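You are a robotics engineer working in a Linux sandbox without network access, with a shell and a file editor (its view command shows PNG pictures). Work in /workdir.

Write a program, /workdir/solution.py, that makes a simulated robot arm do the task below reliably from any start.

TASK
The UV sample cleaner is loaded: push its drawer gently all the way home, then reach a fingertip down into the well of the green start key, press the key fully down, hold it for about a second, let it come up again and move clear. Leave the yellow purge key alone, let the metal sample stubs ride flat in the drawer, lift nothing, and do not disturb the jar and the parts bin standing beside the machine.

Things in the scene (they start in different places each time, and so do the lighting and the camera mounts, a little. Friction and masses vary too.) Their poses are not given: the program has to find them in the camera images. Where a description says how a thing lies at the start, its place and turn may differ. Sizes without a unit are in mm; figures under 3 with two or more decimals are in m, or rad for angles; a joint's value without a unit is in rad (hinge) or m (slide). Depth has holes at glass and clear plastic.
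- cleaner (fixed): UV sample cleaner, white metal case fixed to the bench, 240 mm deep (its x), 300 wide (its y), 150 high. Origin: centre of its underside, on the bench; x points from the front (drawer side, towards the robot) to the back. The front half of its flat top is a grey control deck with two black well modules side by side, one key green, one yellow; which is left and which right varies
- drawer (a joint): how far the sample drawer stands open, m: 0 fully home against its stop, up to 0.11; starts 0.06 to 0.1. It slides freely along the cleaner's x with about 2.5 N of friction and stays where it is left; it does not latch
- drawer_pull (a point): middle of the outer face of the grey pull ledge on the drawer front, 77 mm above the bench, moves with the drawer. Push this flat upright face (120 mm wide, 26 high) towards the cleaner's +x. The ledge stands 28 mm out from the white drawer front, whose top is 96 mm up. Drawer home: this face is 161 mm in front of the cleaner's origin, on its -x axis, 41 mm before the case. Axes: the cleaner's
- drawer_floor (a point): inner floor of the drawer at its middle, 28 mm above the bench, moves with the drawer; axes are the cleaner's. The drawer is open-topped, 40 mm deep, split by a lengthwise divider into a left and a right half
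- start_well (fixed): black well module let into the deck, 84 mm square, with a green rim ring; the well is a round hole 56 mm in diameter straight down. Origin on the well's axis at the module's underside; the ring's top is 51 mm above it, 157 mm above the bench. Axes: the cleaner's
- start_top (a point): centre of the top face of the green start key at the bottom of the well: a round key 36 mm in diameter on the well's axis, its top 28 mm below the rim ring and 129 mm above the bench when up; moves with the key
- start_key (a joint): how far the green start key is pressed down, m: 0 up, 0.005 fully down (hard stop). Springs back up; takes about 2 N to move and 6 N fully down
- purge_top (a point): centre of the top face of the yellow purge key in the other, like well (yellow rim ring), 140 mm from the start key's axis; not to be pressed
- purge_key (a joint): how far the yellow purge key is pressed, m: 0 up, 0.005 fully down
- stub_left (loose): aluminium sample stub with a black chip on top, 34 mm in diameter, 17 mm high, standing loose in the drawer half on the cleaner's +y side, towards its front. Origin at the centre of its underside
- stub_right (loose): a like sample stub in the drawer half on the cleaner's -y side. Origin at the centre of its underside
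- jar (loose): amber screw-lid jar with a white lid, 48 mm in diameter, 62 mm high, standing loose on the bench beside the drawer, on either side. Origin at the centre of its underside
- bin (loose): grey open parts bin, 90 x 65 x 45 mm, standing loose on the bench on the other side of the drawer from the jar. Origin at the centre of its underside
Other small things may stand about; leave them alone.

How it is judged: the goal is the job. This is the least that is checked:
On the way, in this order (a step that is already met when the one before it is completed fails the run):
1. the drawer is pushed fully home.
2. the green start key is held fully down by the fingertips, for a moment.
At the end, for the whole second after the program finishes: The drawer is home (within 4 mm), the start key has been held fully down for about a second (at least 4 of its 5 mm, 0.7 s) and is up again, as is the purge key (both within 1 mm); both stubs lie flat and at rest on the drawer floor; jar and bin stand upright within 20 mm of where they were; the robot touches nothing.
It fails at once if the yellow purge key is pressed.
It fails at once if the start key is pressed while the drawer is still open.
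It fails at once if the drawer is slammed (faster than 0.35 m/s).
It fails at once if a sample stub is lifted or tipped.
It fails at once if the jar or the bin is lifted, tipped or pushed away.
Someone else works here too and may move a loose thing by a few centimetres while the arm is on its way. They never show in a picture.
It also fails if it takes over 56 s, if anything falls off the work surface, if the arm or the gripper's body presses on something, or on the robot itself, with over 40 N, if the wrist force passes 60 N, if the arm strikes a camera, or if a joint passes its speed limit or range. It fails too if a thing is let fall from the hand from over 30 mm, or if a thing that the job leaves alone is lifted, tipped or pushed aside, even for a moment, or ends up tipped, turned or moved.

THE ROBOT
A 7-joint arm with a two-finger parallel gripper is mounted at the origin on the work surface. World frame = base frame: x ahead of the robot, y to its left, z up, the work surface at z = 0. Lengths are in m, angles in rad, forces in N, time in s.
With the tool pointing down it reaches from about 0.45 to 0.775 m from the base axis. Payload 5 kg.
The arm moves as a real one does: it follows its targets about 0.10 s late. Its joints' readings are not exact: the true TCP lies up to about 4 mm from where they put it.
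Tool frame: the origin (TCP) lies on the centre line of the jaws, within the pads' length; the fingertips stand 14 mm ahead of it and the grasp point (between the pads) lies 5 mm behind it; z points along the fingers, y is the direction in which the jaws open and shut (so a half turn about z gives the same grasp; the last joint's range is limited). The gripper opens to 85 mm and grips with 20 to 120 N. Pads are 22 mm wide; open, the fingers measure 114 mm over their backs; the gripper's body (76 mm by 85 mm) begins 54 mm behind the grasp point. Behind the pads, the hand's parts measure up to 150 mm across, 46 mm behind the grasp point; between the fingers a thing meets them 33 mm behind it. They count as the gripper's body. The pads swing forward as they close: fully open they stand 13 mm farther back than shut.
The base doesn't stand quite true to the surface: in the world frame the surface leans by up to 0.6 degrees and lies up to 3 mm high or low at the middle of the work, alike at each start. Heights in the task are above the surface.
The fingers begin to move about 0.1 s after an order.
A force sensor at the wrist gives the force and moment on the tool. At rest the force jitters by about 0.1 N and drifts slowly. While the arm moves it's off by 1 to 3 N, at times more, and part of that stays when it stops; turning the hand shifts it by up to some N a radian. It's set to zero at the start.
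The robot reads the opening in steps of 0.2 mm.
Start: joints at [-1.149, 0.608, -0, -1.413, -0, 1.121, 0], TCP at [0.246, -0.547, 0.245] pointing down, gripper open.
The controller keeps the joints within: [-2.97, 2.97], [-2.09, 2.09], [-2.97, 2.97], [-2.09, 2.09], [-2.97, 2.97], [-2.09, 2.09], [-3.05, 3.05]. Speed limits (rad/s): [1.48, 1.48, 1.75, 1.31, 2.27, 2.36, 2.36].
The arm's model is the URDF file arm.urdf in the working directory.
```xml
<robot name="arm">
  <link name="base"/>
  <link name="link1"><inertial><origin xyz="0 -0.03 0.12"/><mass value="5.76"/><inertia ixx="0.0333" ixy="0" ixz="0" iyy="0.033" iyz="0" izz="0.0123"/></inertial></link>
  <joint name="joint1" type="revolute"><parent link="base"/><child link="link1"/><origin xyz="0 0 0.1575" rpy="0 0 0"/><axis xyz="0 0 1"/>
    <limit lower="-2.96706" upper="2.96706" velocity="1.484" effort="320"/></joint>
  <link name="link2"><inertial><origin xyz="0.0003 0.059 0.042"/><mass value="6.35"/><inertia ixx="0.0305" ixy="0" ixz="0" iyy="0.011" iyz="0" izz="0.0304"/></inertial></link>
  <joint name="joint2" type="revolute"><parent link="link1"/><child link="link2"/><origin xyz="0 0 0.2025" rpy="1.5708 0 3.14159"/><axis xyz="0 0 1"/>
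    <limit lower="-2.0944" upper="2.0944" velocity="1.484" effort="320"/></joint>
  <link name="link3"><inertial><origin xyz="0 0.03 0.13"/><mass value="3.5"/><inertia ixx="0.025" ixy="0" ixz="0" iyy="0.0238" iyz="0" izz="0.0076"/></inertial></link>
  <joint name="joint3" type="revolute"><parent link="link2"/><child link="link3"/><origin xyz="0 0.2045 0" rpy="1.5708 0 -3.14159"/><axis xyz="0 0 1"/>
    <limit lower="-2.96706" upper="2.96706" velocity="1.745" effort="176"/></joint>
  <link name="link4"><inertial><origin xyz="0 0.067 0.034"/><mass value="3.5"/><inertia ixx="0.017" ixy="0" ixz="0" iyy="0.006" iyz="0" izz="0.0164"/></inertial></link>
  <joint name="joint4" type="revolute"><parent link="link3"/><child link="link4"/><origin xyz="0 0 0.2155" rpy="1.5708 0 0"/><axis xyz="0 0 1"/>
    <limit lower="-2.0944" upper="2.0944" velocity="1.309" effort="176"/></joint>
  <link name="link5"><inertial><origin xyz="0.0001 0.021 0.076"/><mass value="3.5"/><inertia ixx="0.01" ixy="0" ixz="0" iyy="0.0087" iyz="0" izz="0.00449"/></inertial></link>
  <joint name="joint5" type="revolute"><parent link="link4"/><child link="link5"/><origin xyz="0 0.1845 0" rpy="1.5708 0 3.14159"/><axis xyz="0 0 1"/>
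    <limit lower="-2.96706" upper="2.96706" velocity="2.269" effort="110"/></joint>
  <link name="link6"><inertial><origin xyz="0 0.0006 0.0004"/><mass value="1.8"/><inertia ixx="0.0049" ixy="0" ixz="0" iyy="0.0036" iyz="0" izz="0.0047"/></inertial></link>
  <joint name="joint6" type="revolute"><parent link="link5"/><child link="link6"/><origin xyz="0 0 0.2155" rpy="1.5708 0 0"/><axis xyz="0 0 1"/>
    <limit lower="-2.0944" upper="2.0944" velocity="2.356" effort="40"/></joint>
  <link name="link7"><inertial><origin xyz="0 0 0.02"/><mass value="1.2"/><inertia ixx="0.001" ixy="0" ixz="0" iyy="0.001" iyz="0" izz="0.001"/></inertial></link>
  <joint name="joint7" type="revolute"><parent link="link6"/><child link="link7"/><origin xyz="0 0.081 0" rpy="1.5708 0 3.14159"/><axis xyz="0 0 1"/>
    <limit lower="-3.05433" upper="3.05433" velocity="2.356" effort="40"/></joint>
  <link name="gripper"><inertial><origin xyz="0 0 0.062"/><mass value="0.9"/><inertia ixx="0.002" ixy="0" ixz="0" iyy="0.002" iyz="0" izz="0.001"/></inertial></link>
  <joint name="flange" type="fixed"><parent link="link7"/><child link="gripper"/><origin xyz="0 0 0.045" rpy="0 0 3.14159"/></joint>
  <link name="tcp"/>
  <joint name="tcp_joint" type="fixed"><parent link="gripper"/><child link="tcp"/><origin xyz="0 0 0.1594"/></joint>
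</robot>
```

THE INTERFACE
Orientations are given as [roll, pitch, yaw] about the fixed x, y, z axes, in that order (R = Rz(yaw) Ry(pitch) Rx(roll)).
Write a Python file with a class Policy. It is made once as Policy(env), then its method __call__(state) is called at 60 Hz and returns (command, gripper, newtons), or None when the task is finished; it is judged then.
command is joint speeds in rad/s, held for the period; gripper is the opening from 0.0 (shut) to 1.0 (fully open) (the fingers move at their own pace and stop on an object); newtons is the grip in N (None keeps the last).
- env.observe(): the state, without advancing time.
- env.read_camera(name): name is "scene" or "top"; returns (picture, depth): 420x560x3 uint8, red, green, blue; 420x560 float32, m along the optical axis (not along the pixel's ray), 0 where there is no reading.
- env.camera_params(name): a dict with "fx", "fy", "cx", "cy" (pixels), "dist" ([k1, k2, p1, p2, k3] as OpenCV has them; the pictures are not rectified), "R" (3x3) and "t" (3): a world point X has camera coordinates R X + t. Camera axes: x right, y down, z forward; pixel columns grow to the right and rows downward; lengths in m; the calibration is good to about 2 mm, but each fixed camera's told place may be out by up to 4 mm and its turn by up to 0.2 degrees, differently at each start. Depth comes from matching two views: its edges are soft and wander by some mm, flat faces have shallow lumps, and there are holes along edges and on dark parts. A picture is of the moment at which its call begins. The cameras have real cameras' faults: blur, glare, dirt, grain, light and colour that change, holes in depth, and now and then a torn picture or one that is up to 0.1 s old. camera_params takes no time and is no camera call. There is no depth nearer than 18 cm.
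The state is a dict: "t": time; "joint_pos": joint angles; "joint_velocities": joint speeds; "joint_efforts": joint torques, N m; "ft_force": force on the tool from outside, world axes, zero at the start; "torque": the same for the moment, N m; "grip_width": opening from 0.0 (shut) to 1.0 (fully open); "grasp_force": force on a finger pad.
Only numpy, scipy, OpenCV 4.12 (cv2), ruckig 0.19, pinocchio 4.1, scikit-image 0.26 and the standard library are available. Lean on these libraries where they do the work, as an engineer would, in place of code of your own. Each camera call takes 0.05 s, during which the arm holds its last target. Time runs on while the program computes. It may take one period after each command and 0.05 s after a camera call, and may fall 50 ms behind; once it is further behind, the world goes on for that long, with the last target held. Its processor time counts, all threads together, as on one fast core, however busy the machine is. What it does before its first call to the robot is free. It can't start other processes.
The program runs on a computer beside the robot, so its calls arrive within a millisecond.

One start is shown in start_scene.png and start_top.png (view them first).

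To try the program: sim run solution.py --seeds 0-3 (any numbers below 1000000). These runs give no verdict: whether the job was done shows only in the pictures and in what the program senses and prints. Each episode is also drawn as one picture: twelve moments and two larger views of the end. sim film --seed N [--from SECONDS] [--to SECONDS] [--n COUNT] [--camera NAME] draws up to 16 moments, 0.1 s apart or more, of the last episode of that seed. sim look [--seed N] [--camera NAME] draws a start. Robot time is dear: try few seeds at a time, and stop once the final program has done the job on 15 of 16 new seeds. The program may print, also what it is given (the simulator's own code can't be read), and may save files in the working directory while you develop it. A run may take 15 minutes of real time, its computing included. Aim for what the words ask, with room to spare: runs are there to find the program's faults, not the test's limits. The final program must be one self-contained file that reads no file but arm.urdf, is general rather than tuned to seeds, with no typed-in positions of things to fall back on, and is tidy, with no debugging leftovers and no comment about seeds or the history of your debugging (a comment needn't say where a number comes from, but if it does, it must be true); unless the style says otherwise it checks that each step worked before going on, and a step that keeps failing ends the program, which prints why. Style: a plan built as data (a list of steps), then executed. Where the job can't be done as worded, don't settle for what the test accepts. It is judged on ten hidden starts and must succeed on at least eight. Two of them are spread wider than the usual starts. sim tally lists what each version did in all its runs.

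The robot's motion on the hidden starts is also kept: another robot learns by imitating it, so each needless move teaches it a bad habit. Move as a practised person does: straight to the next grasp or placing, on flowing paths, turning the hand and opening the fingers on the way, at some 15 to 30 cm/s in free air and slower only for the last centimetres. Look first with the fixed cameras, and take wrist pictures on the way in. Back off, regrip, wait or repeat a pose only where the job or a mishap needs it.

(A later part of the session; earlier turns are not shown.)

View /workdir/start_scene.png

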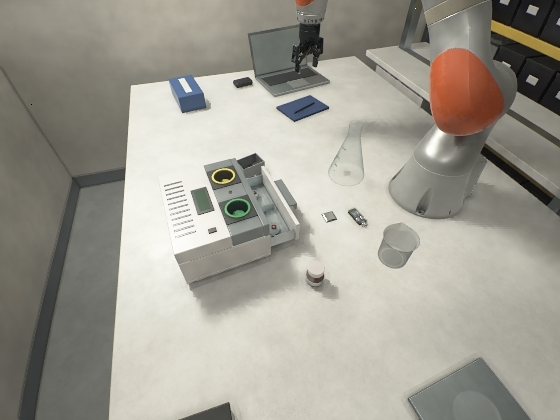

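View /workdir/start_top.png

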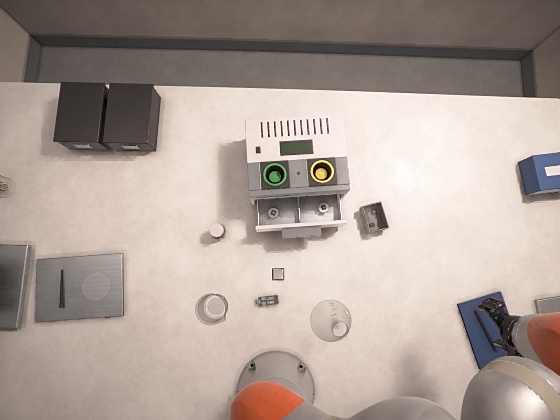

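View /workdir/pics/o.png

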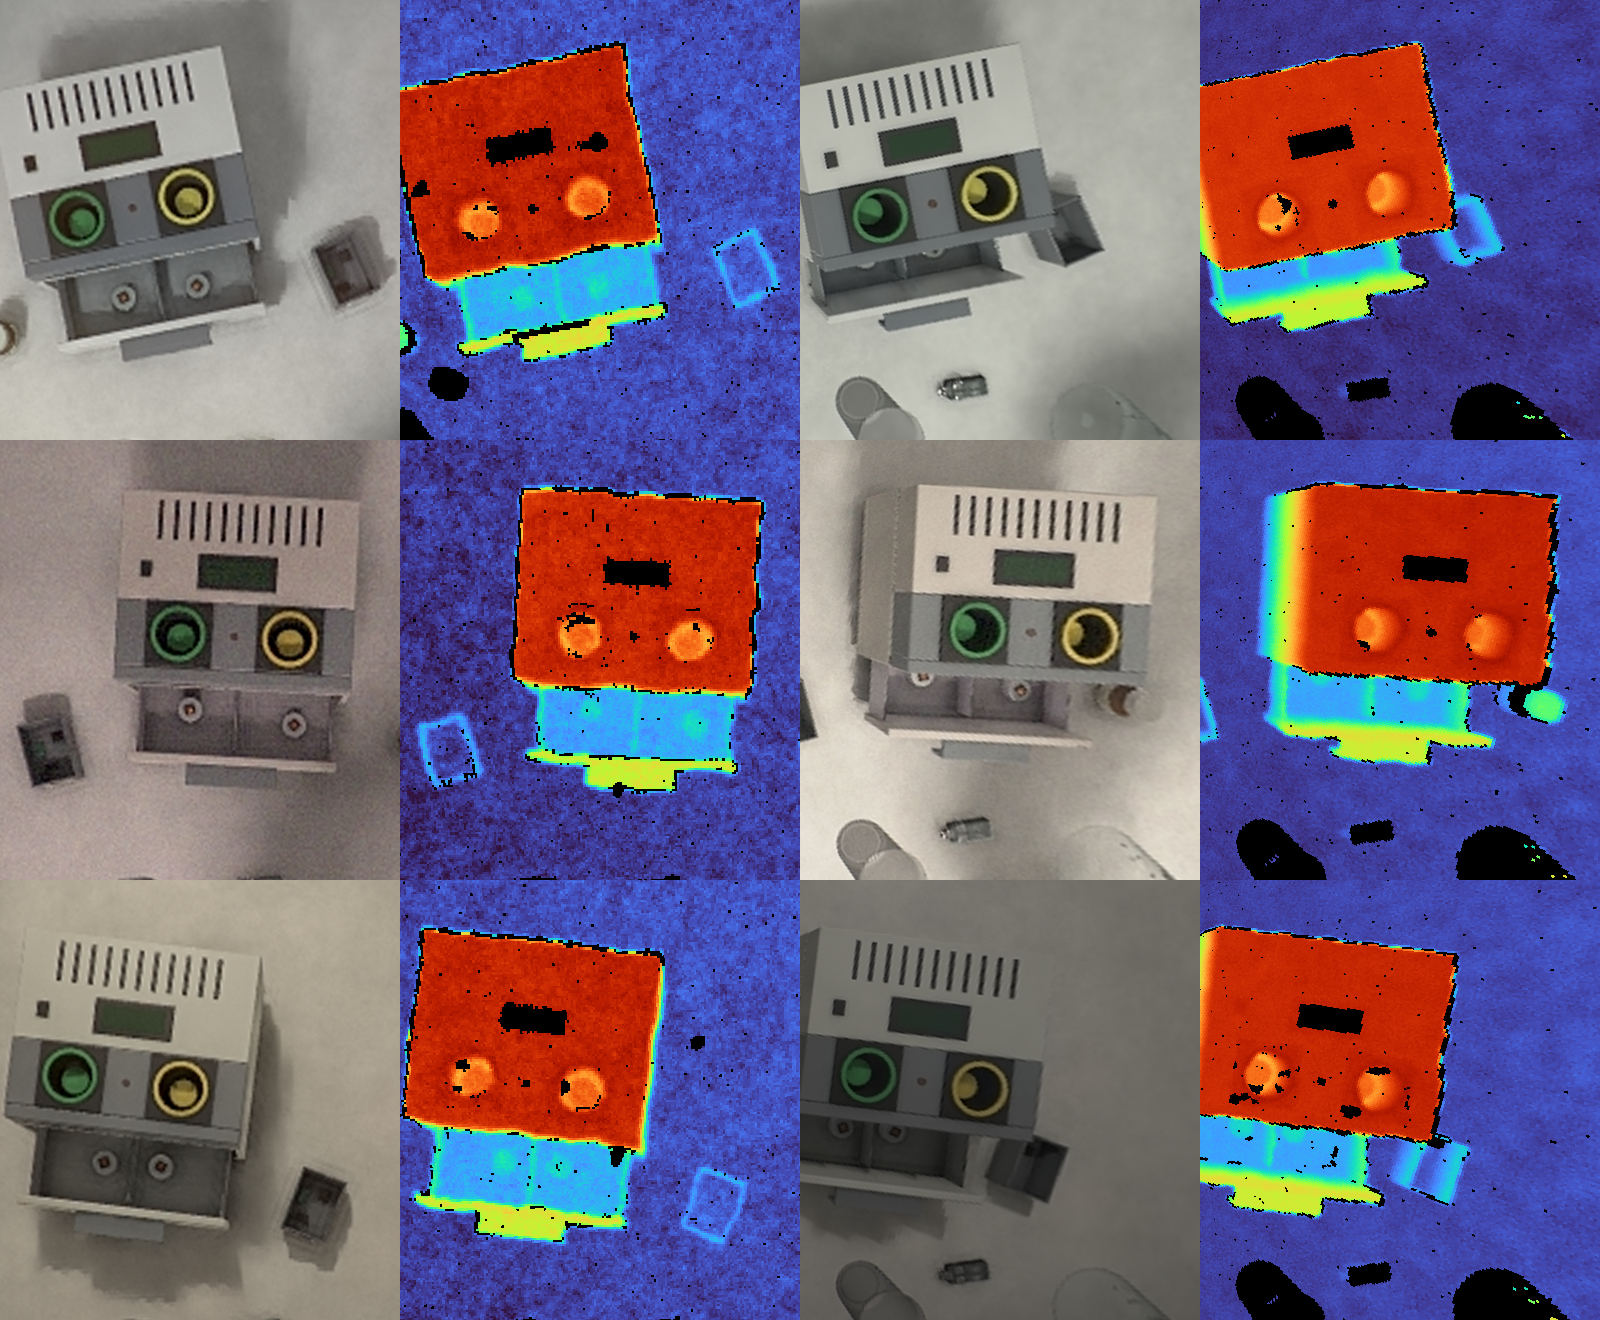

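```bash
cd /workdir; cat > proto.py <<'E'
import pickle,glob,cv2,numpy as np
np.set_printoptions(precision=1,suppress=True,linewidth=200)
fs=sorted(glob.glob('data/cap*.pkl'))
def K(p): return np.array([[p['fx'],0,p['cx']],[0,p['fy'],p['cy']],[0,0,1]])
def cloud(p,D):
    v,u=np.mgrid[:420,:560]
    n=cv2.undistortPoints(np.c_[u.ravel(),v.ravel()].astype('f8')[:,None],K(p),p['dist'])[:,0]
    return ((np.c_[n,np.ones(len(n))]*D.reshape(-1,1)-p['t'])@p['R'])[D.ravel()>0]
def ortho(p,im,c,ax,ay,half,res):
    n=int(round(2*half/res))+1
    o=c-half*ax-half*ay
    H=np.c_[p['R']@ax*res,p['R']@ay*res,p['R']@o+p['t']]
    m1,m2=cv2.initUndistortRectifyMap(K(p),p['dist'],np.linalg.inv(H),np.eye(3),(n,n),cv2.CV_32FC1)
    return cv2.remap(im,m1,m2,cv2.INTER_CUBIC)
rows=[]
for f in fs:
    d=pickle.load(open(f,'rb')); row=[]
    for c in ('top','scene'):
        p=d[c+'_p']
        im=np.median([a for a,_ in d[c]],0).astype('f4'); D=np.median([b for _,b in d[c]],0)
        P=cloud(p,D)
        T=P[(abs(P[:,2])<.02)&(P[:,0]>.2)&(P[:,0]<.85)&(abs(P[:,1])<.5)]
        for _ in range(3):
            A=np.c_[T[:,0]-.6,T[:,1],np.ones(len(T))];w=np.linalg.lstsq(A,T[:,2],rcond=None)[0];T=T[abs(A@w-T[:,2])<.006]
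        Q=P[(abs(P[:,2]-.15)<.012)&(P[:,0]>.3)&(P[:,0]<1)&(abs(P[:,1])<.6)]
        g=np.zeros((200,300),'u1');ij=((Q[:,:2]-[.25,-.6])/.004).astype(int);g[ij[:,0],ij[:,1]]=1
        g=cv2.morphologyEx(g,cv2.MORPH_CLOSE,np.ones((3,3)));g=cv2.morphologyEx(g,cv2.MORPH_OPEN,np.ones((5,5)))
        n,l,s,_=cv2.connectedComponentsWithStats(g);k=1+s[1:,4].argmax();Q=Q[l[ij[:,0],ij[:,1]]==k]
        (cx,cy),(a,b),an=cv2.minAreaRect(Q[:,:2].astype('f4'))
        if a>b:a,b,an=b,a,an+90
        an=(an+90)%180-90; z=np.median(Q[:,2])
        print(c.ljust(6),'table',w*1e3,'deck',np.array([cx,cy,a,b,z])*1e3,round(an,1),'h',round(1e3*(z-w@[cx-.6,cy,1]),1), 'R',np.round(np.hypot(cx,cy),3))
        ax=np.array([np.cos(np.radians(an)),np.sin(np.radians(an)),0]);ay=np.cross([0,0,1],ax)
        for sgn in(-1,1):
            o=ortho(p,im,np.array([cx,cy,z+.007])-.06*ax+sgn*.07*ay,ax,ay,.05,.0005)
            o=np.clip(o*200/np.percentile(o,99),0,255).astype('u1')[...,::-1].copy()
            cv2.drawMarker(o,(100,100),(0,0,255));row.append(o)
    rows.append(np.hstack(row))
cv2.imwrite('pics/o.png',np.hstack([np.vstack(rows[:4]),np.vstack(rows[4:8])]))
E
python proto.py
```

View /workdir/pics/o.png

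```text
top    table [ 1.8 -1.8  5.1] deck [649.4 199.7 247.3 300.3 154.4] 11.5 h 149.6 R 0.679
scene  table [ 3.8 -4.5 -1.2] deck [651.5 189.4 241.  305.  148.3] 11.4 h 150.1 R 0.678
top    table [ 6.5 -6.2  8.3] deck [705.2   0.4 246.3 300.8 158.4] -9.8 h 149.4 R 0.705
scene  table [ 3.8 -2.9  0.4] deck [699.5   4.1 239.4 300.1 150.5] -10.3 h 149.7 R 0.699
top    table [ 2.6 -8.9  4.4] deck [668.5 -68.8 246.1 300.5 155.4] 3.1 h 150.2 R 0.672
scene  table [ 4.4 -8.   3.8] deck [667.4 -68.6 242.2 314.1 154.4] 2.4 h 149.8 R 0.671
top    table [ 3.4 -5.3  2.2] deck [679.5 -78.7 244.6 302.4 153.3] -12.1 h 150.4 R 0.684
scene  table [-0.5 -4.4  5. ] deck [673.3 -84.5 241.9 311.5 155.1] -11.8 h 149.8 R 0.679
top    table [ 3.1 -9.7  1.7] deck [664.4  54.7 243.4 302.6 152. ] -3.0 h 150.7 R 0.667
scene  table [ 4.4 -6.7  3. ] deck [668.5  51.4 240.5 315.1 153.3] -3.3 h 150.4 R 0.67
top    table [ 2.7 -5.9  1.9] deck [676.8  -8.3 241.3 299.4 152.2] -5.2 h 150.0 R 0.677
scene  table [ 1.5 -7.9  2.3] deck [679.7 -10.4 242.1 306.  152.5] -5.0 h 150.1 R 0.68
top    table [ 1.9 -6.9 -1.2] deck [716.1 -31.3 243.2 302.8 149.5] -11.2 h 150.3 R 0.717
scene  table [ 1.6 -5.7  4.1] deck [718.7 -30.5 243.8 308.7 154.2] -10.5 h 149.8 R 0.719
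top    table [ 5.6 -7.4  4.6] deck [658.4 187.7 244.6 302.6 153.5] -7.3 h 149.9 R 0.685
scene  table [ 0.9 -6.   3. ] deck [656.1 186.  241.8 307.1 151.8] -7.6 h 149.9 R 0.682
```

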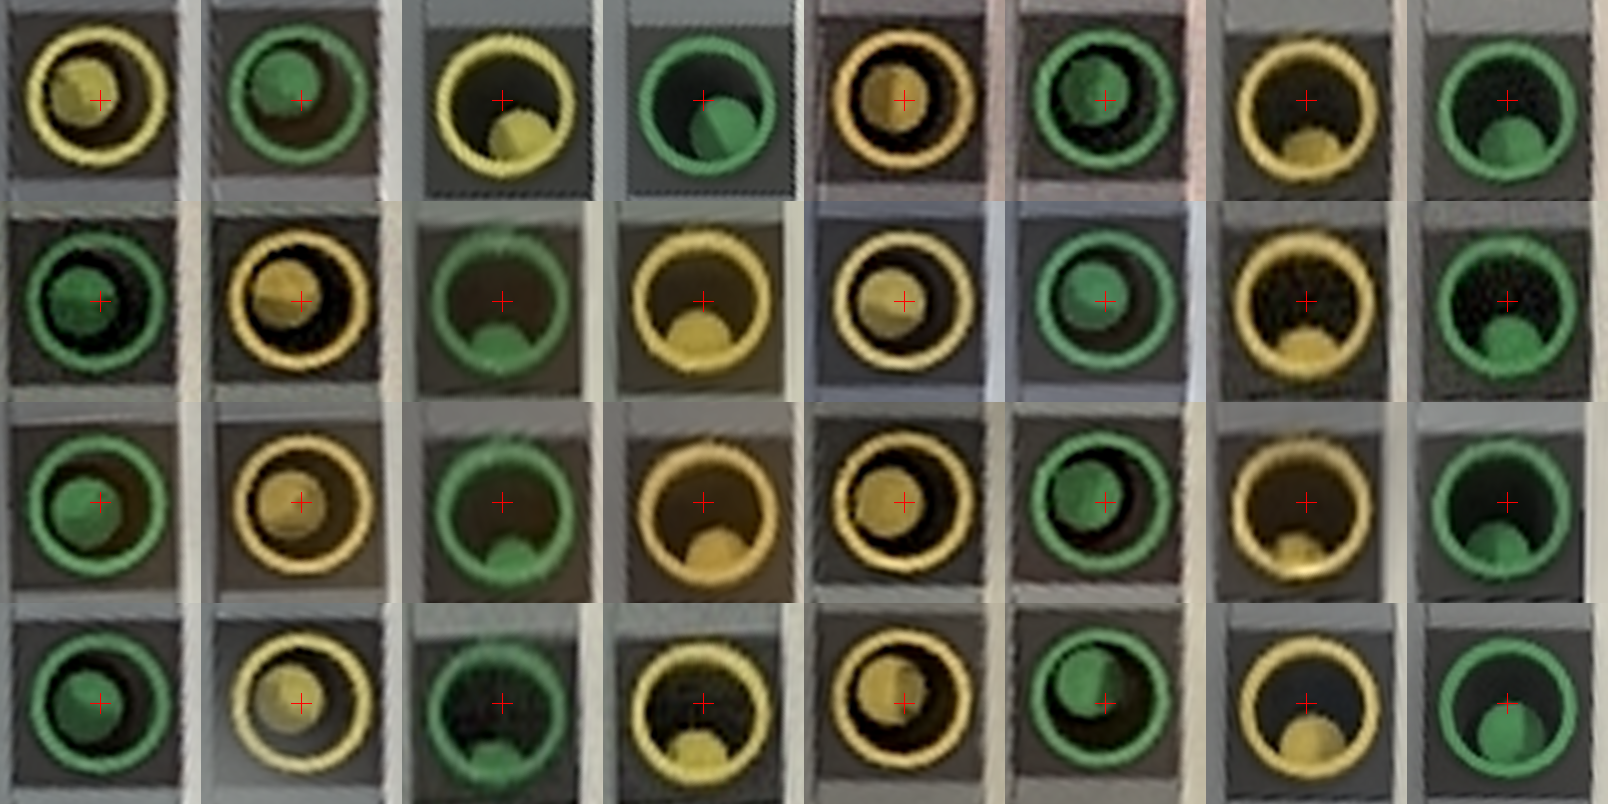

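```bash
cd /workdir; cat > solution.py <<'E'
"""Push the UV cleaner's drawer home, then press and hold its green start key.

The two fixed cameras find the cleaner, its drawer and the green well. A plan, a list of steps
in the cleaner's frame, is built from that and run with the shut fingertips as the tool. The wrist
force guards every move and tells when the drawer and the key have reached their stops.
"""
from collections import deque
from dataclasses import dataclass

import cv2
import numpy as np
import pinocchio as pin
from ruckig import InputParameter, Ruckig, Trajectory
from scipy.interpolate import BSpline

DT = 1 / 60
ATTEMPTS = 3

# The cleaner, in its own frame (m).
CASE_SIZE = np.array([0.240, 0.300])
CASE_TOP = 0.150
WELL_X, WELL_Y = -0.060, 0.070
RING_TOP, RING_INNER, RING_OUTER = 0.157, 0.028, 0.035
KEY_TOP, KEY_STROKE = 0.129, 0.005
LEDGE_HOME_X, LEDGE_TOP, LEDGE_HALF_WIDTH = -0.161, 0.090, 0.060
DRAWER_TRAVEL = 0.110

# The arm and hand (m).
TIP_AHEAD = 0.014            # fingertips ahead of the TCP
PAD_HALF_WIDTH = 0.011
WRIST_TO_TIP = 0.2994
MIN_WRIST_RADIUS = 0.435     # nearer to the base axis than this, the elbow nears its limit

# The motion (m, s, N).
TRAVEL_Z = 0.230             # fingertip height while swinging over the bench
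PUSH_Z = 0.073               # fingertip height on the ledge's face, above the jar and the bin
FREE_SPEED, PUSH_SPEED, WELL_SPEED, FEEL_SPEED = 0.28, 0.07, 0.07, 0.012
MAX_ACCEL, MAX_JERK = 0.7, 5.0
FEEL_MARGIN = 0.007          # the slow approach begins this far before an expected stop
STOP_TOLERANCE = 0.011       # a stop must be met this near to where it is expected
BUMP_FORCE = 15.0
DRAWER_FORCE, KEY_FORCE = 8.0, 11.0
KEY_DOWN_FORCE = 7.5         # more than the key's spring can give: the key is on its stop
HOLD_TIME = 0.9


class StepFailed(Exception):
    """A step did not have its intended result; the message says why."""


def rot_z(angle):
    return pin.rpy.rpyToMatrix(0.0, 0.0, float(angle))


def wrap(angle):
    return (angle + np.pi) % (2 * np.pi) - np.pi


# ---------------------------------------------------------------------------------- perception

@dataclass
class Cleaner:
    """Where the cleaner stands, how far its drawer is open and where its green well is."""
    origin: np.ndarray
    yaw: float
    opening: float = 0.0
    green_y: float = 0.0

    def to_world(self, points):
        return np.asarray(points) @ rot_z(self.yaw).T + self.origin

    def to_local(self, points):
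        return (np.asarray(points) - self.origin) @ rot_z(self.yaw)


class Camera:
    SHAPE = (420, 560)

    def __init__(self, env, name):
        self.env, self.name = env, name
        p = env.camera_params(name)
        self.K = np.array([[p["fx"], 0, p["cx"]], [0, p["fy"], p["cy"]], [0, 0, 1]])
        self.dist, self.R, self.t = (np.asarray(p[k], float) for k in ("dist", "R", "t"))
        rows, cols = np.indices(self.SHAPE, dtype=np.float32)
        rays = cv2.undistortPoints(np.dstack([cols, rows]).reshape(-1, 1, 2), self.K, self.dist)
        self.rays = (cv2.convertPointsToHomogeneous(rays)[:, 0] @ self.R).astype(np.float32)
        self.centre = (-self.t @ self.R).astype(np.float32)

    def look(self):
        """Picture and world points from the median of three frames, which outvotes a torn one."""
        frames = [self.env.read_camera(self.name) for _ in range(3)]
        picture, depth = (np.maximum(np.minimum(a, b), np.minimum(np.maximum(a, b), c))
                          for a, b, c in zip(*frames))
        seen = depth.ravel() > 0
        return picture, self.rays[seen] * depth.reshape(-1, 1)[seen] + self.centre

    def plan_view(self, picture, centre, yaw, half_size):
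        """The level square around `centre` at 1 mm a pixel: columns along x, rows along y."""
        axes = rot_z(yaw)[:, :2] * 1e-3
        corner = centre - axes @ [half_size, half_size]
        to_camera = np.column_stack([self.R @ axes, self.R @ corner + self.t])
        maps = cv2.initUndistortRectifyMap(self.K, self.dist, np.linalg.inv(to_camera), np.eye(3),
                                           (2 * half_size + 1,) * 2, cv2.CV_32FC1)
        return cv2.remap(picture, *maps, cv2.INTER_CUBIC).astype(np.float32)


def find_case(points):
    """Rough pose of the cleaner: the flat patch of the case's size at the case's height."""
    cell, low, shape = 0.005, np.array([0.25, -0.7]), (170, 280)
    top = points[np.abs(points[:, 2] - CASE_TOP) < 0.016]
    cells = np.floor((top[:, :2] - low) / cell).astype(int)
    inside = np.all((cells >= 0) & (cells < shape), axis=1)
    top, cells = top[inside], tuple(cells[inside].T)
    grid = np.zeros(shape, np.uint8)
    grid[cells] = 1
    grid = cv2.morphologyEx(grid, cv2.MORPH_CLOSE, np.ones((3, 3)))
    grid = cv2.morphologyEx(grid, cv2.MORPH_OPEN, np.ones((5, 5)))
    _, labels, stats, _ = cv2.connectedComponentsWithStats(grid)
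    for label in 1 + np.flatnonzero(stats[1:, cv2.CC_STAT_AREA] * cell ** 2 > 0.5 * CASE_SIZE.prod()):
        patch = top[labels[cells] == label]
        centre, size, degrees = cv2.minAreaRect(np.ascontiguousarray(patch[:, :2]))
        if np.abs(np.sort(size) - CASE_SIZE).max() < 0.035:
            yaw = np.radians(degrees + (90 if size[0] > size[1] else 0))
            if np.dot([np.cos(yaw), np.sin(yaw)], centre) < 0:      # the front faces the robot
                yaw += np.pi
            return Cleaner(np.array([*centre, np.median(patch[:, 2]) - CASE_TOP]), wrap(yaw))
    raise StepFailed("no case of the cleaner's size in view")


def find_ring(camera, picture, case, side):
    """World centre of the rim ring on one side of the deck, and the ring's mean colour."""
    half, radius = 65, 41
    guess = case.to_world([WELL_X, side * WELL_Y, RING_TOP])
    view = camera.plan_view(picture, guess, case.yaw, half)
    r = np.hypot(*(np.indices((2 * radius + 1,) * 2) - radius)) * 1e-3
    ring = (r >= RING_INNER) & (r <= RING_OUTER)
    ring_and_surround = (r >= RING_INNER - 0.004) & (r <= radius * 1e-3)
    score = cv2.matchTemplate(view[..., 1].copy(), ring.astype(np.float32), cv2.TM_CCOEFF_NORMED,
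                              mask=ring_and_surround.astype(np.float32))
    score = cv2.resize(np.nan_to_num(score, posinf=0.0), None, fx=5, fy=5, interpolation=cv2.INTER_CUBIC)
    _, best, _, peak = cv2.minMaxLoc(score)
    if best < 0.4:
        raise StepFailed("a well's rim ring is not to be seen")
    corner = (np.array(peak) - 2) / 5
    col, row = np.round(corner).astype(int)
    colour = view[row:row + ring.shape[0], col:col + ring.shape[1]][ring].mean(axis=0)
    shift = (corner + radius - half) * 1e-3
    return guess + rot_z(case.yaw) @ [*shift, 0.0], colour


def find_opening(points, cleaner):
    """How far the drawer stands open, from the front edge of the pull ledge's top."""
    x, y, z = cleaner.to_local(points[np.abs(points[:, 2] - cleaner.origin[2] - LEDGE_TOP) < 0.012]).T
    out = LEDGE_HOME_X - x[np.abs(y) < LEDGE_HALF_WIDTH - 0.01]
    out = out[(out > -0.03) & (out < DRAWER_TRAVEL + 0.015)]
    if len(out) < 40:
        raise StepFailed("the drawer's pull ledge is not to be seen")
    return float(np.percentile(out, 97))


def find_cleaner(camera):
    """The cleaner as one camera sees it."""
    picture, points = camera.look()
    case = find_case(points)
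    (left, left_rgb), (right, right_rgb) = (find_ring(camera, picture, case, s) for s in (1, -1))
    across = left - right
    if abs(np.linalg.norm(across) - 2 * WELL_Y) > 0.006:
        raise StepFailed("the rings found are not a well's spacing apart")
    # Yellow holds far more red than green does, whatever the colour of the light.
    redder_right = np.log(right_rgb[0] / right_rgb[1]) - np.log(left_rgb[0] / left_rgb[1])
    if not abs(redder_right) > 0.15:
        raise StepFailed("cannot tell the green ring from the yellow one")
    yaw = np.arctan2(-across[0], across[1])
    origin = (left + right) / 2 - rot_z(yaw) @ [WELL_X, 0.0, RING_TOP]
    cleaner = Cleaner(origin, yaw, green_y=np.sign(redder_right) * WELL_Y)
    cleaner.opening = find_opening(points, cleaner)
    return cleaner


def survey(cameras):
    """The mean of the cameras' views of the cleaner. One view will do if the other keeps failing."""
    views, trouble = {}, {}
    for _ in range(ATTEMPTS):
        for camera in cameras:
            if camera.name not in views:
                try:
                    views[camera.name] = find_cleaner(camera)
                except StepFailed as why:
                    trouble[camera.name] = str(why)
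        if len(views) == len(cameras):
            first, second = views.values()
            if first.green_y == second.green_y and np.linalg.norm(first.origin - second.origin) < 0.025:
                break
            views, trouble = {}, {"both": "the cameras disagree"}
    if not views:
        raise StepFailed(f"cannot find the cleaner: {trouble}")
    found = list(views.values())
    return Cleaner(np.mean([c.origin for c in found], axis=0), np.mean([c.yaw for c in found]),
                   max(c.opening for c in found), found[0].green_y)


# ----------------------------------------------------------------------------------------- arm

class Arm:
    """Kinematics, the commanded pose and the latest readings. Positions are the fingertips'."""
    MOVING = [0, 1, 3, 4, 5, 6]      # joint 3 stays put, which keeps the elbow up

    def __init__(self):
        self.model = pin.buildModelFromUrdf("arm.urdf")
        tcp = self.model.frames[self.model.getFrameId("tcp")]
        ahead = pin.SE3(np.eye(3), np.array([0.0, 0.0, TIP_AHEAD]))
        self.frame = self.model.addFrame(
            pin.Frame("tip", tcp.parentJoint, tcp.placement * ahead, pin.FrameType.OP_FRAME))
        self.data = self.model.createData()
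        self.forces = deque(maxlen=3)
        self.state = self.q = self.goal = self.yaw = None
        self.speed = 0.0

    def sense(self, state):
        self.state = state
        self.forces.append(np.asarray(state["ft_force"]))
        if self.q is None:
            self.q = np.array(state["joint_pos"])
            pose = self.pose(self.q)
            self.goal = pose.translation.copy()
            self.yaw = np.arctan2(-pose.rotation[1, 0], -pose.rotation[0, 0])

    def pose(self, q):
        pin.framesForwardKinematics(self.model, self.data, q)
        return self.data.oMf[self.frame]

    @property
    def tip(self):
        return self.pose(np.asarray(self.state["joint_pos"])).translation.copy()

    @property
    def force(self):
        return np.mean(self.forces, axis=0)

    @staticmethod
    def orientation(position, yaw):
        """Fingers down; close to the base the wrist leans outwards to keep the elbow in range."""
        blend = 0.012
        short = blend * np.logaddexp(0.0, (MIN_WRIST_RADIUS - np.hypot(*position[:2])) / blend)
        outwards = np.cos(yaw - np.arctan2(position[1], position[0]))
        lean = np.arcsin(min(short / (WRIST_TO_TIP * max(outwards, 0.7)), 0.6))
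        return pin.rpy.rpyToMatrix(0.0, np.pi + lean, float(yaw))

    def steer(self, position, yaw):
        """Joint speeds that bring the commanded pose to `position` and `yaw` in one period."""
        rotation, q = self.orientation(position, yaw), self.q.copy()
        for _ in range(2):
            pose = self.pose(q)
            error = np.r_[position - pose.translation, pin.log3(rotation @ pose.rotation.T)]
            J = pin.computeFrameJacobian(self.model, self.data, q, self.frame, pin.LOCAL_WORLD_ALIGNED)
            q[self.MOVING] += np.linalg.solve(J[:, self.MOVING], error)
        if np.any(np.abs(q) > self.model.upperPositionLimit - 0.02):
            raise StepFailed("the pose is out of the arm's reach")
        speeds = (q - self.q) / DT
        speeds /= max(1.0, np.max(np.abs(speeds) / (0.8 * self.model.velocityLimit)))
        self.q += speeds * DT
        self.speed = np.linalg.norm(position - self.goal) / DT
        self.goal, self.yaw = np.array(position), yaw
        return speeds


# --------------------------------------------------------------------------------------- steps
# A step's run() yields joint speeds, once a period, and raises StepFailed if it did not work.

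@dataclass
class Glide:
    """Follow a smooth curve through free air, or behind the sliding drawer, to the last point.

    The other points are the curve's control points. The hand turns square to the cleaner on the way.
    """
    name: str
    points: list
    speed: float
    end_speed: float = 0.0

    def run(self, job):
        arm = job.arm
        control = np.vstack([arm.goal, job.cleaner.to_world(self.points)])
        degree = min(3, len(control) - 1)
        knots = np.r_[[0.0] * degree, np.linspace(0, 1, len(control) - degree + 1), [1.0] * degree]
        curve, u = BSpline(knots, control, degree), np.linspace(0, 1, 1000)
        arc = np.r_[0.0, np.cumsum(np.linalg.norm(np.diff(curve(u), axis=0), axis=1))]
        timing = self.timing(arc[-1], arm.speed)
        yaw, turn = arm.yaw, wrap(job.cleaner.yaw - arm.yaw)
        force_before = arm.force
        for t in np.arange(DT, timing.duration + DT, DT):
            s = timing.at_time(t)[0][0]
            position = curve(np.interp(s, arc, u)) + max(s - arc[-1], 0.0) * self.heading(control)
            share = min(s / (0.85 * arc[-1]), 1.0)
            yield arm.steer(position, yaw + turn * share ** 2 * (3 - 2 * share))
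            if min(np.linalg.norm(arm.force), np.linalg.norm(arm.force - force_before)) > BUMP_FORCE:
                raise StepFailed("the hand bumped into something")

    @staticmethod
    def heading(control):
        last_leg = control[-1] - control[-2]
        return last_leg / np.linalg.norm(last_leg)

    def timing(self, length, start_speed):
        limits = InputParameter(1)
        limits.current_position, limits.current_velocity = [0.0], [start_speed]
        limits.target_position, limits.target_velocity = [length], [self.end_speed]
        limits.max_velocity, limits.max_acceleration = [self.speed], [MAX_ACCEL]
        limits.max_jerk = [MAX_JERK]
        trajectory = Trajectory(1)
        Ruckig(1).calculate(limits, trajectory)
        return trajectory


@dataclass
class Seat:
    """Creep along `direction` until a hard stop, expected at `stop`, pushes back with `force`."""
    name: str
    direction: tuple
    stop: tuple
    force: float

    def run(self, job):
        arm = job.arm
        direction = rot_z(job.cleaner.yaw) @ self.direction
        stop = job.cleaner.to_world(self.stop)
        job.force_zero = arm.force
        while (load := job.load(direction)) < self.force:
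            if (arm.tip - stop) @ direction > STOP_TOLERANCE:
                raise StepFailed("met no stop")
            speed = FEEL_SPEED * np.clip(1.2 * (1 - load / self.force), 0.15, 1.0)
            yield arm.steer(arm.goal + direction * speed * DT, arm.yaw)
        beyond = (arm.tip - stop) @ direction
        if beyond < -STOP_TOLERANCE:
            raise StepFailed(f"blocked {-beyond * 1e3:.0f} mm short of the stop")
        job.cleaner.origin += beyond * direction      # touch places the cleaner better than sight
        arm.speed = 0.0


@dataclass
class Hold:
    """Stay on the key, which must push back harder than its spring alone all the while."""
    name: str
    seconds: float

    def run(self, job):
        arm, down = job.arm, np.array([0.0, 0.0, -1.0])
        until = arm.state["t"] + self.seconds
        while arm.state["t"] < until:
            yield arm.steer(arm.goal, arm.yaw)
            if job.load(down) < KEY_DOWN_FORCE:
                raise StepFailed("the key did not stay down")


@dataclass
class Stage:
    """Steps that are tried together; `retreat` leads back to where they can begin again."""
    steps: list
    retreat: list


def build_plan(cleaner, start):
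    """The job as a list of stages, in the cleaner's frame; `start` is where the fingertips are."""
    home_x = LEDGE_HOME_X - PAD_HALF_WIDTH
    ledge_x = home_x - cleaner.opening
    front_x = ledge_x - 0.035

    # Swing round the base, outside the things that stand near it, and come down before the ledge.
    front = cleaner.to_world([front_x, 0.0, TRAVEL_Z])
    polar = np.array([[np.hypot(*p[:2]), np.arctan2(p[1], p[0]), p[2]] for p in (start, front)])
    swing = [cleaner.to_local([r * np.cos(a), r * np.sin(a), z])
             for r, a, z in np.linspace(*polar, 4)[1:3]]
    to_ledge = [(front_x, -0.03, 0.17), (front_x, 0.0, PUSH_Z), (front_x + 0.015, 0.0, PUSH_Z),
                (ledge_x - 0.008, 0.0, PUSH_Z)]

    def well(z):
        return (WELL_X, cleaner.green_y, z)

    over_z = RING_TOP + 0.055
    to_well = [(home_x - 0.015, 0.0, PUSH_Z + 0.01), (home_x - 0.015, 0.0, RING_TOP),
               (home_x + 0.01, 0.2 * cleaner.green_y, over_z), well(over_z), well(RING_TOP + 0.025),
               well(RING_TOP + 0.005)]

    return [
        Stage([Glide("reach the ledge", swing + to_ledge, FREE_SPEED, PUSH_SPEED)], retreat=[]),
        Stage([Glide("push the drawer", [(home_x - FEEL_MARGIN, 0.0, PUSH_Z)], PUSH_SPEED, FEEL_SPEED),
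               Seat("seat the drawer", (1, 0, 0), (home_x, 0.0, PUSH_Z), DRAWER_FORCE)],
              retreat=[]),
        Stage([Glide("move over the green well", to_well, FREE_SPEED, WELL_SPEED)], retreat=[]),
        Stage([Glide("reach into the well", [well(KEY_TOP + FEEL_MARGIN)], WELL_SPEED, FEEL_SPEED),
               Seat("press the key", (0, 0, -1), well(KEY_TOP - KEY_STROKE), KEY_FORCE),
               Hold("hold the key", HOLD_TIME)],
              retreat=[]),
        Stage([Glide("let the key up and move clear", [well(RING_TOP + 0.08)], 0.18)], retreat=[]),
    ]


class Policy:
    def __init__(self, env):
        cv2.setNumThreads(1)
        self.arm = Arm()
        self.cameras = [Camera(env, name) for name in ("top", "scene")]
        self.cleaner = None
        self.force_zero = np.zeros(3)
        self.commands = self.do_job()

    def __call__(self, state):
        self.arm.sense(state)
        try:
            speeds = next(self.commands, None)
        except StepFailed as why:
            print(f"Stopped: {why}")
            return None
        return None if speeds is None else (speeds, 0.0, 40.0)

    def load(self, direction):
        return (self.force_zero - self.arm.force) @ direction

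    def do_job(self):
        self.cleaner = survey(self.cameras)
        for stage in build_plan(self.cleaner, self.arm.goal):
            for step in stage.steps:
                self.step = step
                yield from step.run(self)
        for _ in range(10):
            yield np.zeros(7)
E
cat > offline.py <<'E'
import pickle,glob,time,numpy as np, solution as S
np.set_printoptions(precision=1,suppress=True,linewidth=200)
class Env:
    def __init__(s,d): s.d=d;s.i=0
    def camera_params(s,n): return s.d[n+'_p']
    def read_camera(s,n): s.i+=1; return s.d[n][s.i%3]
if __name__=='__main__':
  for f in sorted(glob.glob('data/cap*.pkl')):
    e=Env(pickle.load(open(f,'rb')));t=time.process_time();P=S.Policy(e);t1=time.process_time()
    v=[S.find_cleaner(c) for c in P.cameras];t2=time.process_time()
    print(v[0].origin*1e3,(v[1].origin-v[0].origin)*1e3,np.degrees([c.yaw for c in v]),np.array([c.opening for c in v])*1e3,[float(c.green_y) for c in v],'%.2f %.2f'%(t1-t,t2-t1))
E
OMP_NUM_THREADS=1 python offline.py
cat > kin.py <<'E'
import numpy as np, solution as S, itertools, pickle,glob
from offline import Env
np.set_printoptions(precision=2,suppress=True,linewidth=200)
d=pickle.load(open(sorted(glob.glob('data/cap*.pkl'))[0],'rb'))
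P=S.Policy(Env(d))
for R,az,dy,op in itertools.product((.62,.67,.78),(-20,0,25),(-25,25),(.06,.11)):
    a=np.radians(az);c=S.Cleaner(np.array([R*np.cos(a),R*np.sin(a),0.]),a+np.radians(dy),op,.07)
    P.arm=S.Arm();P.cleaner=c;st=dict(d['st']);P.arm.sense(st);Q=[];X=[];V=[]
    try:
      for stage in S.build_plan(c,P.arm.goal):
        for s in stage.steps:
            if isinstance(s,S.Glide):
                for v in s.run(P): Q.append(P.arm.q.copy());X.append(P.arm.goal);V.append(v)
    except S.StepFailed as e: print('FAIL',s.name,e)
    Q,X,V=map(np.array,(Q,X,V));L=c.to_local(X)
    def dist(lo,hi): return np.linalg.norm(np.maximum(np.maximum(np.array(lo)-L,L-np.array(hi)),0),axis=1)
    n=np.argmax(L[:,2]<.0735); out=np.hypot(L[:,0]+.06,L[:,1]-.07)>.003
    print(R,az,dy,op,'T%.1f'%(len(Q)/60),'q4',abs(Q[:,3]).max().round(2),'q6',abs(Q[:,5]).max().round(2),'v',(abs(V)/P.arm.model.velocityLimit).max().round(2),'case',(dist([-.12,-.15,0],[.12,.15,.157])[out].min()*1e3).round(),
      'ledge',(dist([-.161-op,-.06,0],[0,.06,.09])[:n].min()*1e3).round(),'front',(dist([-.133-op,-.135,0],[0,.135,.096])[:n].min()*1e3).round(),'flask',np.hypot(X[:,0]-.24,X[:,1]+.17).min().round(2),'acc',(np.linalg.norm(np.diff(X,2,axis=0),axis=1).max()*3600).round(1))
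E
python kin.py
```

```text
[648.  196.7   4.4] [ 4.6 -4.6 -6.1] [11.5 11.2] [76.2 79.4] [0.07000000029802322, 0.07000000029802322] 0.07 0.04
[703.   -0.1   8.6] [-4.6  4.6 -8.2] [-10.3 -10.3] [66.  66.7] [-0.07000000029802322, -0.07000000029802322] 0.05 0.04
[668.  -68.6   5.4] [ 1.2  5.5 -1. ] [2.2 2. ] [84.5 86.8] [-0.07000000029802322, -0.07000000029802322] 0.05 0.03
[679.3 -78.9   3.2] [-7.3 -0.8  1.8] [-12.2 -12.3] [76.1 77.1] [-0.07000000029802322, -0.07000000029802322] 0.05 0.03
[664.   54.2   2. ] [4.7 2.5 1.3] [-2.9 -3.1] [84.3 84.1] [0.07000000029802322, 0.07000000029802322] 0.06 0.04
[676.5  -9.1   2.2] [2.6 0.4 0.3] [-5.4 -5.4] [58.  58.9] [0.07000000029802322, 0.07000000029802322] 0.05 0.04
[714.7 -30.7  -0.5] [1.8 3.9 4.7] [-10.6 -10.3] [90.6 90.7] [0.07000000029802322, 0.07000000029802322] 0.06 0.04
[656.1 185.8   3.4] [ 1.3  2.8 -1.6] [-6.8 -7.1] [86.7 90.1] [0.07000000029802322, 0.07000000029802322] 0.05 0.04
FAIL reach the ledge the pose is out of the arm's reach
Traceback (most recent call last):
  File "/workdir/kin.py", line 19, in <module>
    'ledge',(dist([-.161-op,-.06,0],[0,.06,.09])[:n].min()*1e3).round(),'front',(dist([-.133-op,-.135,0],[0,.135,.096])[:n].min()*1e3).round(),'flask',np.hypot(X[:,0]-.24,X[:,1]+.17).min().round(2),'acc',(np.linalg.norm(np.diff(X,2,axis=0),axis=1).max()*3600).round(1))
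             ~~~~~~~~~~~~~~~~~~~~~~~~~~~~~~~~~~~~~~~~~~~^^
ValueError: zero-size array to reduction operation minimum which has no identity
```

```bash
cd /workdir; python -c "
import solution as S,numpy as np
a=S.Arm();print(a.pose(np.array([-1.149, 0.608, -0, -1.413, -0, 1.121, 0])))
print(a.model.upperPositionLimit)"
sed -i 's/^    Q,X,V=map/    print(P.arm.q,P.arm.goal,len(Q)); Q,X,V=map/' kin.py; python kin.py 2>&1 | head -3
```

```text
  R =
    0.409402    -0.912354 -0.000166138
   -0.912354    -0.409402  0.000374835
    -0.00041 -1.88136e-06           -1
  p =  0.245613 -0.547354  0.231271

[2.96706 2.0944  2.96706 2.0944  2.96706 2.0944  3.05433]
FAIL reach the ledge the pose is out of the arm's reach
[-0.54  0.35  0.   -1.84 -0.    0.96  2.47] [ 0.4  -0.18  0.21] 104
Traceback (most recent call last):
```

```bash
cd /workdir; sed -i 's/rpyToMatrix(0.0, np.pi + lean, float(yaw))/rpyToMatrix(np.pi, float(lean), float(yaw))/; s/np.arctan2(-pose.rotation\[1, 0\], -pose.rotation\[0, 0\])/np.arctan2(pose.rotation[1, 0], pose.rotation[0, 0])/' solution.py; sed -i 's/print(P.arm.q,P.arm.goal,len(Q)); //' kin.py; python kin.py
```

```text
0.62 -20 -25 0.06 T6.6 q4 2.02 q6 1.14 v 0.69 case 35.0 ledge 30.0 front 58.0 flask 0.16 acc 2.2
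0.62 -20 -25 0.11 T7.4 q4 2.02 q6 1.14 v 0.69 case 35.0 ledge 30.0 front 58.0 flask 0.15 acc 2.2
0.62 -20 25 0.06 T5.8 q4 2.02 q6 1.12 v 0.44 case 35.0 ledge 30.0 front 58.0 flask 0.11 acc 2.2
0.62 -20 25 0.11 T6.4 q4 2.02 q6 1.12 v 0.52 case 35.0 ledge 29.0 front 57.0 flask 0.08 acc 2.2
0.62 0 -25 0.06 T7.1 q4 2.02 q6 1.14 v 0.69 case 35.0 ledge 31.0 front 59.0 flask 0.19 acc 2.2
0.62 0 -25 0.11 T7.9 q4 2.02 q6 1.14 v 0.69 case 35.0 ledge 31.0 front 59.0 flask 0.18 acc 2.2
0.62 0 25 0.06 T6.2 q4 2.02 q6 1.12 v 0.43 case 35.0 ledge 30.0 front 58.0 flask 0.15 acc 2.2
0.62 0 25 0.11 T6.8 q4 2.02 q6 1.12 v 0.56 case 35.0 ledge 31.0 front 59.0 flask 0.1 acc 2.2
0.62 25 -25 0.06 T7.7 q4 2.02 q6 1.14 v 0.69 case 35.0 ledge 30.0 front 58.0 flask 0.19 acc 2.2
0.62 25 -25 0.11 T8.5 q4 2.02 q6 1.14 v 0.69 case 35.0 ledge 31.0 front 59.0 flask 0.18 acc 2.2
0.62 25 25 0.06 T6.9 q4 2.02 q6 1.12 v 0.47 case 35.0 ledge 29.0 front 57.0 flask 0.19 acc 2.2
0.62 25 25 0.11 T7.4 q4 2.02 q6 1.12 v 0.57 case 35.0 ledge 29.0 front 57.0 flask 0.16 acc 2.2
0.67 -20 -25 0.06 T6.5 q4 1.99 q6 1.21 v 0.76 case 35.0 ledge 29.0 front 57.0 flask 0.19 acc 2.2
0.67 -20 -25 0.11 T7.4 q4 2.02 q6 1.21 v 0.76 case 35.0 ledge 31.0 front 59.0 flask 0.17 acc 2.2
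0.67 -20 25 0.06 T5.8 q4 1.97 q6 1.12 v 0.41 case 35.0 ledge 29.0 front 57.0 flask 0.15 acc 2.2
0.67 -20 25 0.11 T6.4 q4 2.02 q6 1.12 v 0.46 case 35.0 ledge 29.0 front 57.0 flask 0.12 acc 2.2
0.67 0 -25 0.06 T7.1 q4 1.99 q6 1.21 v 0.76 case 35.0 ledge 30.0 front 58.0 flask 0.21 acc 2.2
0.67 0 -25 0.11 T7.9 q4 2.02 q6 1.21 v 0.76 case 35.0 ledge 29.0 front 57.0 flask 0.2 acc 2.2
0.67 0 25 0.06 T6.3 q4 1.97 q6 1.12 v 0.41 case 35.0 ledge 29.0 front 57.0 flask 0.19 acc 2.2
0.67 0 25 0.11 T6.9 q4 2.02 q6 1.12 v 0.41 case 35.0 ledge 30.0 front 58.0 flask 0.15 acc 2.2
0.67 25 -25 0.06 T7.8 q4 1.99 q6 1.21 v 0.76 case 35.0 ledge 30.0 front 58.0 flask 0.21 acc 2.2
0.67 25 -25 0.11 T8.5 q4 2.02 q6 1.21 v 0.76 case 35.0 ledge 29.0 front 57.0 flask 0.2 acc 2.2
0.67 25 25 0.06 T7.0 q4 1.97 q6 1.12 v 0.41 case 35.0 ledge 31.0 front 59.0 flask 0.21 acc 2.2
0.67 25 25 0.11 T7.5 q4 2.02 q6 1.12 v 0.44 case 35.0 ledge 30.0 front 58.0 flask 0.19 acc 2.2
0.78 -20 -25 0.06 T6.6 q4 1.69 q6 1.48 v 0.8 case 35.0 ledge 30.0 front 58.0 flask 0.26 acc 2.2
0.78 -20 -25 0.11 T7.3 q4 1.81 q6 1.48 v 0.8 case 35.0 ledge 30.0 front 58.0 flask 0.24 acc 2.2
0.78 -20 25 0.06 T5.8 q4 1.65 q6 1.3 v 0.53 case 35.0 ledge 30.0 front 58.0 flask 0.26 acc 2.2
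0.78 -20 25 0.11 T6.4 q4 1.78 q6 1.3 v 0.53 case 35.0 ledge 31.0 front 59.0 flask 0.22 acc 2.2
0.78 0 -25 0.06 T7.2 q4 1.69 q6 1.48 v 0.8 case 35.0 ledge 30.0 front 58.0 flask 0.26 acc 2.2
0.78 0 -25 0.11 T8.0 q4 1.82 q6 1.48 v 0.8 case 35.0 ledge 30.0 front 58.0 flask 0.24 acc 2.2
0.78 0 25 0.06 T6.5 q4 1.65 q6 1.3 v 0.53 case 35.0 ledge 29.0 front 57.0 flask 0.27 acc 2.2
0.78 0 25 0.11 T7.0 q4 1.78 q6 1.3 v 0.53 case 35.0 ledge 29.0 front 57.0 flask 0.24 acc 2.2
0.78 25 -25 0.06 T8.0 q4 1.71 q6 1.48 v 0.8 case 35.0 ledge 31.0 front 59.0 flask 0.25 acc 2.2
0.78 25 -25 0.11 T8.7 q4 1.83 q6 1.48 v 0.8 case 35.0 ledge 29.0 front 57.0 flask 0.23 acc 2.2
0.78 25 25 0.06 T7.3 q4 1.65 q6 1.3 v 0.53 case 35.0 ledge 29.0 front 57.0 flask 0.26 acc 2.2
0.78 25 25 0.11 T7.8 q4 1.78 q6 1.3 v 0.53 case 35.0 ledge 29.0 front 57.0 flask 0.24 acc 2.2
```

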